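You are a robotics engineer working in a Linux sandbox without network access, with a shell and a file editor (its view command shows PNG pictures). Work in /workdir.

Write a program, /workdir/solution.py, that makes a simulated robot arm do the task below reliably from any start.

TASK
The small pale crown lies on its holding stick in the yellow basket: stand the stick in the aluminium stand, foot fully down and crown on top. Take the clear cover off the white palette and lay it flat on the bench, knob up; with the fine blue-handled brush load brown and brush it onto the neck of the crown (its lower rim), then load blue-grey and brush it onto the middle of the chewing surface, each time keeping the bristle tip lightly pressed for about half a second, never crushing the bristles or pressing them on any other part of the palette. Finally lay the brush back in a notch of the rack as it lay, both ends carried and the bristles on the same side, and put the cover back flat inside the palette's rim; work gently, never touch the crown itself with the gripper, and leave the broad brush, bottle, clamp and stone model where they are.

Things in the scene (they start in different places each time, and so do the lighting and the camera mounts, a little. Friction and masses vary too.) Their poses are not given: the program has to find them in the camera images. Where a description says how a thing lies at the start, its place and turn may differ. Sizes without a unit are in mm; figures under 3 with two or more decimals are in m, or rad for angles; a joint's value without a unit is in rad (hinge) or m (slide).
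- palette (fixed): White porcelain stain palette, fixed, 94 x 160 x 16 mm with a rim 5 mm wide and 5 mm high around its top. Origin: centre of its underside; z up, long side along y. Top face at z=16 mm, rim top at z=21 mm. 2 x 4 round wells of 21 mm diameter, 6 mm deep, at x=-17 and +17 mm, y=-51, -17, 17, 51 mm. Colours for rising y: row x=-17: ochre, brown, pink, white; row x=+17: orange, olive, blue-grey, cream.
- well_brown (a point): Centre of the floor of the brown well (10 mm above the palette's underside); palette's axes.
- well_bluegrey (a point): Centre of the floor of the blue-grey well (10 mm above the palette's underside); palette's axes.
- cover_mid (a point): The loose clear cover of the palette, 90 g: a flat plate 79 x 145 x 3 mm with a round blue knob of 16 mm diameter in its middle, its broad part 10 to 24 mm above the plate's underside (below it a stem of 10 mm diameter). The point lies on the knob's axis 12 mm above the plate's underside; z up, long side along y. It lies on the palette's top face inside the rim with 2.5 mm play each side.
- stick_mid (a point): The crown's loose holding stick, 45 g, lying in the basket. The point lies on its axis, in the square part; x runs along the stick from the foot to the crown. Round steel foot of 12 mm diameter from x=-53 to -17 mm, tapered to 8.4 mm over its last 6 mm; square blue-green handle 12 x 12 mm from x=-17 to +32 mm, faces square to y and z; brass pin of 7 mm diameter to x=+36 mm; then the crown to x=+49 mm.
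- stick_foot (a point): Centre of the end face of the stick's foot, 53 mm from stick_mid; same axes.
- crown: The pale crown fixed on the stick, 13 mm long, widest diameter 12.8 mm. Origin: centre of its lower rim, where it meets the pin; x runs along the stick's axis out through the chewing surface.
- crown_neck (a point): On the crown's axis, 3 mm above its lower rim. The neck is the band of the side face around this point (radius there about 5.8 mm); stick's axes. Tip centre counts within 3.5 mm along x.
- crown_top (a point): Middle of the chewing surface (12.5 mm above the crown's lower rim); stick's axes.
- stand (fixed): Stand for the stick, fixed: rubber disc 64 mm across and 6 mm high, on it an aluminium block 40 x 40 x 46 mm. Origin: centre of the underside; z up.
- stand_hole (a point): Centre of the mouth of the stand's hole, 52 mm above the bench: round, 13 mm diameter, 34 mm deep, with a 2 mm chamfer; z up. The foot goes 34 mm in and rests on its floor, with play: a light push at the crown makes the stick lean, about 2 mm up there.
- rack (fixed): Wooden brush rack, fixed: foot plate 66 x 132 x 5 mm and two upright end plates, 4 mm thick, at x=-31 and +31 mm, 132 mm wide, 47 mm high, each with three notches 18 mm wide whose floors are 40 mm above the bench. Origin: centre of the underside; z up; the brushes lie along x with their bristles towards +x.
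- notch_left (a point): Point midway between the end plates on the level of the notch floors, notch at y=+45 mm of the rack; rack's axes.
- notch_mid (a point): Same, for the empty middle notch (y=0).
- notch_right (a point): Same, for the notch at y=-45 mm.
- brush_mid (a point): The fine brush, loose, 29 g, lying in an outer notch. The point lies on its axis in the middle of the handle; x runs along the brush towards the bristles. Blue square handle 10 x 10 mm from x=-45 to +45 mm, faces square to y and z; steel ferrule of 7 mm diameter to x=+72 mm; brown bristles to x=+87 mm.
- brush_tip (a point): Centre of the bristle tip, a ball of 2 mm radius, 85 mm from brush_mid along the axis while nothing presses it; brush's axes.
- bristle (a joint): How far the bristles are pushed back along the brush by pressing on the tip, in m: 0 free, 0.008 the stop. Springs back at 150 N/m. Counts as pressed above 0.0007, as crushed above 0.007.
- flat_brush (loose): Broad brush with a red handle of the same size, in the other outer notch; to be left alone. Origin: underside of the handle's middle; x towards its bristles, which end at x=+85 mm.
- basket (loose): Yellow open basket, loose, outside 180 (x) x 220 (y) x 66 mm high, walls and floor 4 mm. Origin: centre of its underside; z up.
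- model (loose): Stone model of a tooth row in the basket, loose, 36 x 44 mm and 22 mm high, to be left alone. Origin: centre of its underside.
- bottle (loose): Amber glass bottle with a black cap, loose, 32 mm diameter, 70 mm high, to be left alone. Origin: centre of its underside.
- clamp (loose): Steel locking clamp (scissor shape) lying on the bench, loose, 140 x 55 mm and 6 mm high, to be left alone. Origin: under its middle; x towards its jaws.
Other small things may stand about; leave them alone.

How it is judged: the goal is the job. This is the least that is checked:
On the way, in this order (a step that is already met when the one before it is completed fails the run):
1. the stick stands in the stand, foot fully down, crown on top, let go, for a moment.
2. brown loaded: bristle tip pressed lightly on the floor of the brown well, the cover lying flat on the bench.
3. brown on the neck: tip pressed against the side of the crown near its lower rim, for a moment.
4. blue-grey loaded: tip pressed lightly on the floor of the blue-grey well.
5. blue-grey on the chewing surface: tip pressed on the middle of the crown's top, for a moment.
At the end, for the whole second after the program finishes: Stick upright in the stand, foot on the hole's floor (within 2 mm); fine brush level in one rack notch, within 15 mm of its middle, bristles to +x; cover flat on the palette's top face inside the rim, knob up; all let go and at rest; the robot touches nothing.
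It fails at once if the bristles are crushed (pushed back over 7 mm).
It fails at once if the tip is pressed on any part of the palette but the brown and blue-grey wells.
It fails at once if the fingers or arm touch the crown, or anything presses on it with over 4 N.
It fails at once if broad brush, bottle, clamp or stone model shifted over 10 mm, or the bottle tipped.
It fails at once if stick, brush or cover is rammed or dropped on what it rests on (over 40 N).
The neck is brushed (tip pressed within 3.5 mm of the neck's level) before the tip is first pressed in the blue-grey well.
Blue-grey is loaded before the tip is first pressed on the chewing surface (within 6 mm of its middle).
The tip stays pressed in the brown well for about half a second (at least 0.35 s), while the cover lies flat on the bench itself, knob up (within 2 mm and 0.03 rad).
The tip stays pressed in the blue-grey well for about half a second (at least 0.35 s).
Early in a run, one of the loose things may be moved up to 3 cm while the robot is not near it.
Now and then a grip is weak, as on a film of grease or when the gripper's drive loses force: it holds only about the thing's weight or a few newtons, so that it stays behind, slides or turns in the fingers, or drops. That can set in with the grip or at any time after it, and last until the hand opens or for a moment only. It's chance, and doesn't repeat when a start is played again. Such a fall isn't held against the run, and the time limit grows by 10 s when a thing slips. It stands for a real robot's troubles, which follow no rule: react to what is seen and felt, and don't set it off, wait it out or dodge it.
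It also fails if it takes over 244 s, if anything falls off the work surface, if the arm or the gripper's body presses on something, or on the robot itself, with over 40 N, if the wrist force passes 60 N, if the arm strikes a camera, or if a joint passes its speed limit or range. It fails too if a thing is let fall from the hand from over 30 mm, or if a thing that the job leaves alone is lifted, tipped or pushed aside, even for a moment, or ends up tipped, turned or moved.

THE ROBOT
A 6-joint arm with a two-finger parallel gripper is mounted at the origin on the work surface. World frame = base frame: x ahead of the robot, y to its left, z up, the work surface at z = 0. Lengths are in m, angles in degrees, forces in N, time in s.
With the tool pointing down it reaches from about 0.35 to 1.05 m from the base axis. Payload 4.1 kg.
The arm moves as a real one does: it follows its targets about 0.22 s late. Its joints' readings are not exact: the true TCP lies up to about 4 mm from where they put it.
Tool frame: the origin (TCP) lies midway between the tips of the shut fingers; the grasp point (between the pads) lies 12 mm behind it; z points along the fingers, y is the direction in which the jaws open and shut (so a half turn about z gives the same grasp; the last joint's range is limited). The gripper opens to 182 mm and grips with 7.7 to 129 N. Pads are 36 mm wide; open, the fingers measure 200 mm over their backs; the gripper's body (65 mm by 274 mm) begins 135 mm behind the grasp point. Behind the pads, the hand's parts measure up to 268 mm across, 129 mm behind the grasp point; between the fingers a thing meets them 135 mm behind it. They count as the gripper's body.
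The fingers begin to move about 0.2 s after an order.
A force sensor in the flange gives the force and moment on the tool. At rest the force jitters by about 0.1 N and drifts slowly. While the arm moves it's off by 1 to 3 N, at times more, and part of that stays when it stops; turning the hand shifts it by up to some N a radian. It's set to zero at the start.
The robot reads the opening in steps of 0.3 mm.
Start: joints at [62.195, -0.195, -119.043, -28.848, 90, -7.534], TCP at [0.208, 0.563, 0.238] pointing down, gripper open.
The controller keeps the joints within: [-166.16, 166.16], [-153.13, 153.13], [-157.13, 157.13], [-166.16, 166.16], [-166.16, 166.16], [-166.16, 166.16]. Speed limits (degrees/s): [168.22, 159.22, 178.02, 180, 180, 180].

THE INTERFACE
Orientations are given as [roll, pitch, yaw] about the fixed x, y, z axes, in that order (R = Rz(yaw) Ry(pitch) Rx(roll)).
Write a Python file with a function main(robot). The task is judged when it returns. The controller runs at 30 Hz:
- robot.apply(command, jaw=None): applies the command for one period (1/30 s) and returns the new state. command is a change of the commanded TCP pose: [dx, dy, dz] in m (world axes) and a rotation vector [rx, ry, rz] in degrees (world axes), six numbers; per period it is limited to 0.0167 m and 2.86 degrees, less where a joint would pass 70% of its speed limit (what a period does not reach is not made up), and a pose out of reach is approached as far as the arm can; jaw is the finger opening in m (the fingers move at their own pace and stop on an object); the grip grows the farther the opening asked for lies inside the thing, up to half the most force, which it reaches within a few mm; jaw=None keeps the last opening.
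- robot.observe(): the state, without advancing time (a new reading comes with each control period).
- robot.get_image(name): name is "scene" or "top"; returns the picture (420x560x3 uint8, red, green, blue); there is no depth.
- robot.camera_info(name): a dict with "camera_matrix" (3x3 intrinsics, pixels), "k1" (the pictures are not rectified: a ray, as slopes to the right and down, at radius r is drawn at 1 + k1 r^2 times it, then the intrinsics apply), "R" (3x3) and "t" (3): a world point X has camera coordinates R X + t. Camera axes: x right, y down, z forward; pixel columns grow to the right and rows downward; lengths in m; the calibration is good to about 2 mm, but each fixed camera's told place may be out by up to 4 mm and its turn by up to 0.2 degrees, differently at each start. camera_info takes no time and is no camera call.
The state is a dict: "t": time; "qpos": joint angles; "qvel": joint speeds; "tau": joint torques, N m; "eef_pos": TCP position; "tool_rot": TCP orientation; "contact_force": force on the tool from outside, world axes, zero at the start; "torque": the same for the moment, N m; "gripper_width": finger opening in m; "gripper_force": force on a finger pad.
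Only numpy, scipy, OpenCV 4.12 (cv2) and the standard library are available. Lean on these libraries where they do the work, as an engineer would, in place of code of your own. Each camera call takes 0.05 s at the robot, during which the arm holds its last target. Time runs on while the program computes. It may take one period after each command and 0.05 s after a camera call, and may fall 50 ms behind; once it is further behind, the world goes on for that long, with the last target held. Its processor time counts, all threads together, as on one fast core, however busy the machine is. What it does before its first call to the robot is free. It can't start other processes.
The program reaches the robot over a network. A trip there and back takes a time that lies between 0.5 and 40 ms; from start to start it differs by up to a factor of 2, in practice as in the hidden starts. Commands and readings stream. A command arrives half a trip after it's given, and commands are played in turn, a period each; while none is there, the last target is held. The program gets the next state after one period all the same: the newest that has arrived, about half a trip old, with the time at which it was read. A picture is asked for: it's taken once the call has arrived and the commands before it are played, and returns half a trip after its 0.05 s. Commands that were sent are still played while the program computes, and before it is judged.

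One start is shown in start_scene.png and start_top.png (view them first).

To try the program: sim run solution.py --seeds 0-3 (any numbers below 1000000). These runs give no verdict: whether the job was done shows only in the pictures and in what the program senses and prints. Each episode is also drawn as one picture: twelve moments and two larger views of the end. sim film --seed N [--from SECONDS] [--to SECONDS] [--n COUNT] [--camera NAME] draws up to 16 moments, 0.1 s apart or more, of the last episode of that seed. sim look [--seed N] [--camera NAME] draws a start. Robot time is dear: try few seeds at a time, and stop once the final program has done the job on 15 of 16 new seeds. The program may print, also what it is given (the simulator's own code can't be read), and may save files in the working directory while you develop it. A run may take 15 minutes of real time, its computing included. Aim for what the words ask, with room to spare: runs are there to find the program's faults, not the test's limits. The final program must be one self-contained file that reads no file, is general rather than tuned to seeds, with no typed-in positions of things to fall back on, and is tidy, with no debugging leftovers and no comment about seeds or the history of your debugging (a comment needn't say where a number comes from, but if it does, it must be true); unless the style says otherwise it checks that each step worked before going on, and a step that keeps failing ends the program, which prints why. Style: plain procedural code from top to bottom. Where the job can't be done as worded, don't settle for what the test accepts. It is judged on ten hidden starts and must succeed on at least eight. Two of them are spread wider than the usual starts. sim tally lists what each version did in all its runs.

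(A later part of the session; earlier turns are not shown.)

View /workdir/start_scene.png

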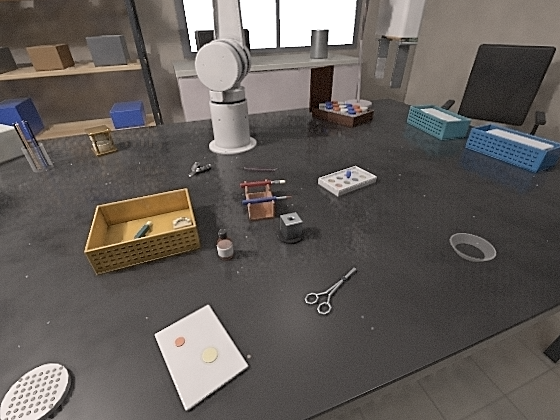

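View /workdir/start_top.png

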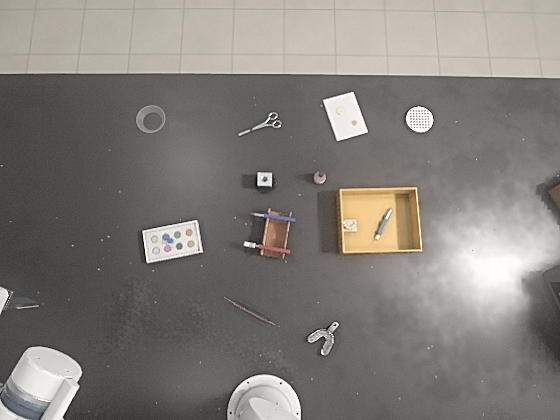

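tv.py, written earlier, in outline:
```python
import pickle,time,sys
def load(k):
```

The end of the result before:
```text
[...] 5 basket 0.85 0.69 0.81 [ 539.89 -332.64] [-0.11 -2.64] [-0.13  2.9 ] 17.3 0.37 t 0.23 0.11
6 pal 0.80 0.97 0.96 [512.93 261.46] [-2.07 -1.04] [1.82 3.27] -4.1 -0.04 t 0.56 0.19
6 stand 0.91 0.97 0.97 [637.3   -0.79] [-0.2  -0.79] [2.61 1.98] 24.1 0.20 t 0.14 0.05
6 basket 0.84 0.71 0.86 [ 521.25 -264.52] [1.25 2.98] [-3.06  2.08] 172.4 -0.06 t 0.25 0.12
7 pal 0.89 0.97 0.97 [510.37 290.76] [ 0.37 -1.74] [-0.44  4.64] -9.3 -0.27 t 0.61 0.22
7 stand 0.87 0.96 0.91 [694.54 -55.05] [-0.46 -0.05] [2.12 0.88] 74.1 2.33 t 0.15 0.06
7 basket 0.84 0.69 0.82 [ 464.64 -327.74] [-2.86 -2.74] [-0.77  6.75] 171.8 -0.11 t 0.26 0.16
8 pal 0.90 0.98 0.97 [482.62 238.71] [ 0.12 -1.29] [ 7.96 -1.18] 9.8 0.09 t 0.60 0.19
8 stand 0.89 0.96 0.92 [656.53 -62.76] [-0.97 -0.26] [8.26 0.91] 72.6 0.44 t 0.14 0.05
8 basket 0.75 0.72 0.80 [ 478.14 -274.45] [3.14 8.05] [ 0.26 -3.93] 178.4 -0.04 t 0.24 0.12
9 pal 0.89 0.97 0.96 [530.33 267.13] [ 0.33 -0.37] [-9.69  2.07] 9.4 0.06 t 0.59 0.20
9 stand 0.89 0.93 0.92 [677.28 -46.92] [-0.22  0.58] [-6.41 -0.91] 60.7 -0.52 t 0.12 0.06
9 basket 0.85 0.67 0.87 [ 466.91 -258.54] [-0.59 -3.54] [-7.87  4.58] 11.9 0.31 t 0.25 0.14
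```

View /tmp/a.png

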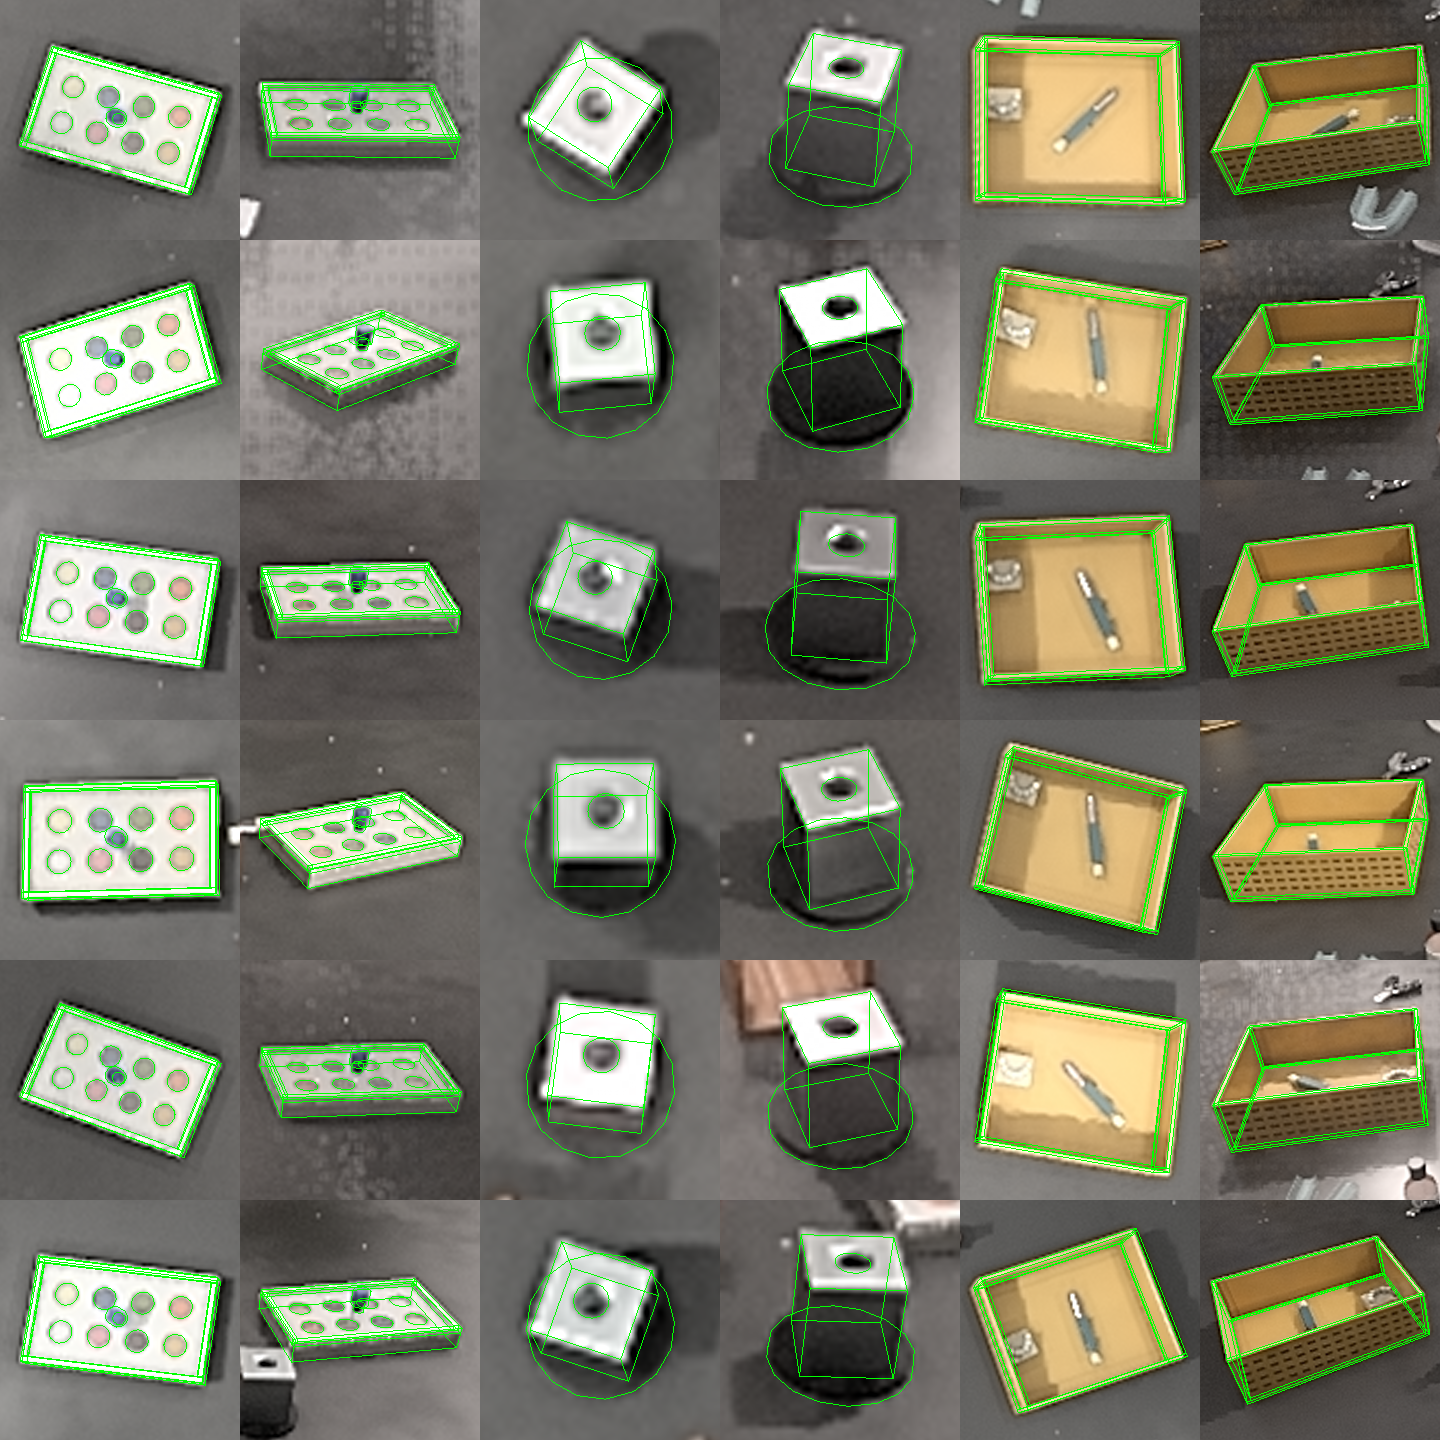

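```bash
cd /workdir; cat > tv2.py <<'E'
from tv import *
def align(V,S):
    def cams(x):
        out=[]
        for v,d in zip(V,x[:12].reshape(2,6)):
            c=v['camera'];R=c['R']@turn(*(d[3:]*.1*DEG))[:3,:3];out.append(dict(c,R=R,t=-R@(eye(c)+d[:3]*2.3*MM)))
        return out
    def f(x):
        r=[x[:12]]
        for (pts,Ps,sg),d in zip(S,x[12:].reshape(-1,3)):
            P=Ps[0]@shift(d[0]*MM,d[1]*MM)@turn(z=d[2]*DEG)
            for v,c,Pi in zip(V,cams(x),Ps):r.append((project(c,place(P,pts))-project(v['camera'],place(Pi,pts))).ravel()/sg)
        return np.concatenate(r)
    o=least_squares(f,np.zeros(12+3*len(S)));return cams(o.x),o
import tv
G=float(sys.argv[3]);rows=[];res=[];sh=[]
for k in range(int(sys.argv[1]),int(sys.argv[2])):
    V=load(k);S=[]
    for v in V:v['raw']=v['image'];v['image']=(255*(v['image']/255)**G).astype('f4')
    raw=dict(V[0],image=V[0]['raw'])
    Pr,lr=scan(raw,RACK,.025,np.arange(0,180,10)*DEG,tones=(.3,1.5,1))
    Pb,lb=scan(raw,BRUSH,.047,heading(Pr[:,0])+np.arange(-10,11,5).repeat(2)*DEG+np.tile([0,np.pi],5),tones=(.6,1,1.5),near=Pr[:3,3],reach=.08)
    Pf,lf=scan(raw,BROAD_BRUSH,.047,heading(Pr[:,0])+np.arange(-10,11,5)*DEG,tones=(.3,2,.5),near=Pr[:3,3],reach=.08)
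    Pb,eb=fit_pose(V[:1],BRUSH,shift(z=.045)@Pb,(4,4,0,0,0,4),under=posed(RACK,Pr))
    Pf,ef=fit_pose(V[:1],BROAD_BRUSH,shift(z=.045)@Pf,(4,4,0,0,0,4),under=posed(RACK,Pr))
    RK=RACK+posed(BRUSH,inv(Pr)@Pb)+posed(BROAD_BRUSH,inv(Pr)@Pf)
    row=[];Ms=[]
    for name,M,h,yaws,lay,g,tn,hx,hy,sg in[('pal',PALETTE+posed(KNOB,shift(z=.016)),.016,np.arange(0,360,10),9,BENCH,(1,2,2),.04,.07,.3),('stand',STAND,.052,np.arange(0,90,15),3,BENCH,(1,1,1),.01,.01,.3),('rack',RK,.04,0,1,0,0,.03,.05,.4),('basket',BASKET,.05,np.arange(0,180,10),1,BENCH,(.3,1,1),.08,.1,1.)]:
        P,l=(Pr,lr) if name=='rack' else scan(raw,M,h,yaws*DEG,g,tn)
        P1,e1=fit_pose(V[:1],M,P,(8,8,0,0,0,6),lay);P2,e2=fit_pose(V[1:],M,P1,(8,8,0,0,0,2),lay,blurs=(2.5,1.4,.9))
        S.append((np.array([[x,y,h] for x in(-hx,hx) for y in(-hy,hy)]),[P1,P2],sg));Ms.append((M,lay))
        if name=='rack':row+=[over(dict(V[0],image=V[0]['raw']),posed(M,P1)),over(dict(V[1],image=V[1]['raw']),posed(M,P2))]
        if name=='basket':B=P1
    Ps,ls=scan(raw,STICK,.012,np.arange(0,360,10)*DEG,YELLOW,near=B[:3,3],reach=.09)
    Ps,es=fit_pose([dict(V[0],behind=cv2.medianBlur(V[0]['image'].astype('u1'),15).astype('f4'))],STICK,shift(z=.01)@Ps,(4,4,0,0,0,6))
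    row.append(over(raw,posed(STICK,Ps)))
    C,o=align(V,S);r=o.fun[12:].reshape(4,2,4,2).mean(2)*np.array([.3,.3,.4,1])[:,None,None];res.append(r.reshape(-1))
    sh.append(o.x[12:].reshape(-1,3)[:,:2].ravel())
    print(k,'%.2f %.2f %.2f %.2f | %.2f %.2f'%(lr,lb,lf,ls,eb,es),(inv(S[2][1][0])@Pb)[:2,3]*1e3,(inv(B)@Ps)[:2,3]*1e3,round(heading(-Ps[:,0])/DEG),r[:,1].ravel(),(o.x[:12]**2).sum().round(1));rows.append(np.hstack(row))
print(G,np.mean(res,0),np.std(res,0),np.std(sh,0),sep='\n')
cv2.imwrite('/tmp/a%s.png'%G,np.vstack([np.hstack(rows[i:i+2]) for i in range(0,12,2)]))
E
export OMP_NUM_THREADS=1 OPENBLAS_NUM_THREADS=1; python3 tv2.py 0 40 1 > /tmp/o1 & python3 tv2.py 0 40 1.5 >/tmp/o2 & python3 tv2.py 0 40 2.2 > /tmp/o3; wait; cat /tmp/o1; tail -4 /tmp/o2 /tmp/o3 2>/dev/null || (tail -n4 /tmp/o2; tail -n4 /tmp/o3)
```

View /tmp/a1.0.png

```text
0 0.67 0.66 0.66 0.81 | 0.82 0.88 [ 1.61 44.13] [-4.64 16.3 ] -48 [-0.17  0.1   0.06 -0.11  0.25  0.08 -0.31  0.11] 7.2
1 0.69 0.74 0.57 0.74 | 0.73 0.90 [  9.57 -67.38] [-17.57  24.9 ] 2 [ 0.06 -0.1   0.05 -0.15 -0.11  0.48 -0.16 -0.17] 6.2
2 0.65 0.70 0.64 0.76 | 0.58 0.78 [ -9.62 -67.7 ] [ 8.32 29.92] 17 [-0.05  0.21  0.09 -0.11  0.03 -0.09 -0.86 -0.09] 3.1
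3 0.64 0.62 0.66 0.73 | 0.76 0.84 [10.53 43.19] [-12.21  23.88] 5 [ 0.26 -0.01 -0.01 -0.24 -0.38  0.58 -0.64 -0.18] 3.7
4 0.69 0.42 0.53 0.72 | 0.50 0.77 [  8.09 -61.62] [ 8.81 24.21] 48 [ 0.16  0.29  0.21 -0.32 -0.84  0.07  0.69  0.78] 4.7
5 0.62 0.68 0.70 0.75 | 0.78 0.75 [-0.58 42.01] [-12.59 -13.45] 17 [-0.05  0.19  0.03 -0.27  0.12  0.17 -0.48  0.2 ] 1.1
6 0.70 0.60 0.62 0.73 | 0.86 0.84 [-1.79 43.68] [ 2.74 22.39] -18 [-0.03  0.06 -0.   -0.1   0.01 -0.02  0.08  0.66] 1.6
7 0.63 0.69 0.69 0.74 | 0.88 0.67 [10.59 42.36] [-3.71 19.47] -70 [-0.01  0.09  0.02 -0.26  0.08  0.44 -0.88  0.02] 5.1
8 0.64 0.42 0.45 0.75 | 0.64 0.71 [-61.78 -52.09] [ 4.87 27.71] -47 [ 0.05 -0.   -0.2  -0.05  0.18 -0.08  0.66  0.96] 4.0
9 0.67 0.62 0.64 0.77 | 0.69 0.77 [-16.09 -65.02] [-10.07 -23.01] 9 [-0.04  0.14  0.04 -0.15  0.17  0.11 -0.96  0.09] 3.9
10 0.70 0.55 0.63 0.74 | 0.68 0.73 [-42.02  45.76] [  8.74 -29.28] 55 [-0.01  0.12 -0.02 -0.12  0.2  -0.   -0.76  0.27] 1.4
11 0.69 0.62 0.64 0.78 | 0.85 0.76 [-1.31 42.01] [11.76 26.12] -58 [-0.04  0.1  -0.14 -0.24  0.42  0.19 -0.37  0.67] 2.8
12 0.61 0.42 0.53 0.67 | 0.72 0.66 [ 2.93 74.84] [ -5.43 -22.35] 43 [ 0.32  0.04  0.24 -0.17 -1.2   0.27  1.19 -0.14] 4.9
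13 0.64 0.50 0.55 0.77 | 0.55 0.80 [ 17.38 -60.88] [ -6.89 -26.34] 31 [ 0.18  0.18  0.1  -0.34 -0.47  0.33 -0.2   0.27] 9.7
14 0.65 0.41 0.52 0.73 | 0.55 0.70 [-51.73 -54.04] [ 6.67 12.87] 39 [ 0.03  0.3   0.13 -0.48 -0.3   0.52 -0.11 -0.33] 6.3
15 0.66 0.62 0.65 0.74 | 0.74 0.81 [-3.95 43.35] [ 18.54 -37.56] -49 [-0.01  0.13  0.02 -0.06 -0.06  0.02  0.17 -0.75] 4.0
16 0.72 0.59 0.56 0.69 | 0.67 0.74 [ -9.15 -64.3 ] [  5.29 -42.93] 33 [ 0.22  0.19  0.03 -0.07 -0.71 -0.16  0.97 -0.32] 5.8
17 0.62 0.68 0.72 0.74 | 0.66 0.79 [-8.55 74.1 ] [-9.92 23.57] 4 [ 0.16 -0.51 -0.06 -0.69  0.08  2.44 -1.07 -0.57] 18.3
18 0.72 0.55 0.65 0.77 | 0.77 0.89 [-3.33 43.98] [-1.11 27.99] -20 [ 0.04 -0.    0.04 -0.13 -0.12  0.16 -0.1   0.54] 1.6
19 0.65 0.60 0.64 0.75 | 0.75 0.69 [-2.97 44.86] [-7.2  29.04] -42 [-0.04  0.1  -0.16 -0.12  0.33  0.08  0.4   0.18] 7.1
20 0.67 0.58 0.60 0.74 | 0.67 0.77 [-17.46 -66.17] [19.19 40.83] -32 [ 0.06  0.05 -0.03 -0.17 -0.16  0.06  0.59  1.16] 3.3
21 0.72 0.57 0.60 0.80 | 0.78 0.89 [ -3.21 -46.57] [ 3.94 11.18] 20 [ 0.02  0.09  0.02 -0.18  0.07  0.34 -0.65 -0.28] 5.1
22 0.70 0.55 0.56 0.70 | 0.67 0.72 [-13.41 -66.15] [  4.69 -20.85] -32 [-0.07  0.06 -0.08 -0.04  0.38 -0.01 -0.45  0.12] 1.2
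23 0.64 0.46 0.57 0.66 | 0.49 0.83 [-47.13  62.55] [ 18.07 -18.32] 17 [ 0.08 -0.18  0.01 -0.4  -0.1   1.37 -0.13 -1.37] 5.1
24 0.66 0.45 0.52 0.78 | 0.52 0.75 [-12.48 -64.98] [-0.51  8.02] -31 [ 0.03  0.16 -0.02 -0.21  0.15  0.14 -0.92  0.19] 6.8
25 0.65 0.46 0.53 0.64 | 0.57 0.76 [-51.56 -52.73] [-6.16 34.76] 11 [-0.06  0.19 -0.1   0.05  0.29 -0.43  0.   -0.19] 4.9
26 0.65 0.54 0.63 0.79 | 0.48 0.87 [-13.81  69.18] [ -8.41 -26.16] -44 [-0.24 -0.1  -0.57 -0.39  1.66  0.92 -0.68  0.15] 12.6
27 0.70 0.59 0.59 0.72 | 0.87 0.74 [-3.17 42.97] [-10.22 -25.6 ] 49 [-0.04  0.27  0.23 -0.32 -0.28  0.04 -0.51  0.71] 2.9
28 0.67 0.51 0.54 0.66 | 0.56 0.80 [  9.44 -62.36] [11.85 -6.84] 150 [ 0.03  0.03  0.05 -0.11 -0.19  0.25  0.14 -0.58] 1.2
29 0.67 0.58 0.59 0.82 | 0.53 0.88 [ 16.84 -65.46] [ -1.86 -23.39] 28 [ 0.09  0.1   0.14 -0.32 -0.4   0.39 -0.4   0.39] 3.6
30 0.68 0.60 0.61 0.68 | 0.58 0.65 [-17.37 -63.76] [-2.47 38.54] -18 [ 0.2  -0.01  0.09 -0.07 -0.84  0.23  1.31 -0.39] 5.1
31 0.63 0.66 0.69 0.80 | 0.82 0.90 [-7.54 41.3 ] [  3.17 -14.81] -17 [ 0.03  0.06 -0.06 -0.15  0.11  0.13  0.17  0.75] 5.9
32 0.63 0.71 0.67 0.79 | 0.77 0.85 [ 1.37 42.48] [ 2.72 23.54] -57 [-0.04  0.08  0.06 -0.16  0.07  0.17 -0.65  0.33] 3.7
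33 0.70 0.58 0.58 0.81 | 0.74 0.88 [-14.3  -66.45] [-6.93 10.67] -40 [-0.2   0.6   0.17  0.49  0.05 -2.4  -0.48  1.91] 19.4
34 0.67 0.59 0.63 0.65 | 0.65 0.70 [ 9.58 44.53] [ 4.73 25.1 ] 5 [ 0.09  0.07  0.07 -0.19 -0.51  0.45  1.11 -0.94] 1.6
35 0.69 0.59 0.63 0.67 | 0.83 0.82 [-10.35  42.58] [13.29 18.89] 29 [ 0.14  0.13  0.14 -0.34 -0.52  0.31  0.37  0.84] 4.0
36 0.68 0.67 0.63 0.74 | 0.85 0.84 [  6.66 -46.14] [ -8.94 -25.76] -24 [ 0.09  0.02 -0.06 -0.31 -0.02  0.51 -0.26  0.42] 2.8
37 0.67 0.62 0.61 0.78 | 0.63 0.82 [ 13.67 -64.2 ] [ -9.42 -23.07] -10 [ 0.05 -0.01 -0.1  -0.26  0.23  0.42 -0.84  0.51] 4.0
38 0.64 0.42 0.54 0.79 | 0.56 0.83 [-57.83  57.92] [-3.42 22.25] -47 [ 0.13 -0.49 -0.13 -0.82  0.21  2.93 -0.36 -2.21] 30.9
39 0.66 0.38 0.48 0.77 | 0.56 0.82 [-36.81 -53.2 ] [-7.28 28.03] -37 [ 0.05  0.15 -0.05  0.04 -0.19 -0.25  0.67 -0.62] 3.4
1.0
[ 0.02  0.06  0.04  0.07  0.06 -0.15  0.01 -0.2  -0.1   0.14 -0.06  0.28 -0.17  0.08 -0.12  0.08]
[0.11 0.09 0.11 0.18 0.17 0.18 0.14 0.2  0.47 0.46 0.45 0.75 0.79 0.45 0.63 0.71]
[2.61 1.88 2.51 2.58 2.44 2.52 3.39 2.52]
1.5
[ 0.02  0.06  0.04  0.08  0.05 -0.16  0.   -0.21 -0.09  0.15 -0.05  0.28 -0.19  0.12 -0.13  0.13]
[0.11 0.1  0.12 0.19 0.18 0.2  0.15 0.21 0.52 0.51 0.52 0.8  0.87 0.5  0.7  0.78]
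[2.63 1.91 2.45 2.68 2.56 2.5  3.44 2.71]
2.2
[ 0.02  0.06  0.04  0.08  0.03 -0.16 -0.01 -0.2  -0.04  0.15  0.    0.26 -0.29  0.11 -0.21  0.11]
[0.12 0.11 0.13 0.2  0.19 0.21 0.16 0.21 0.58 0.54 0.58 0.81 0.96 0.53 0.78 0.84]
[2.61 1.92 2.36 2.73 2.82 2.43 3.35 2.91]
```

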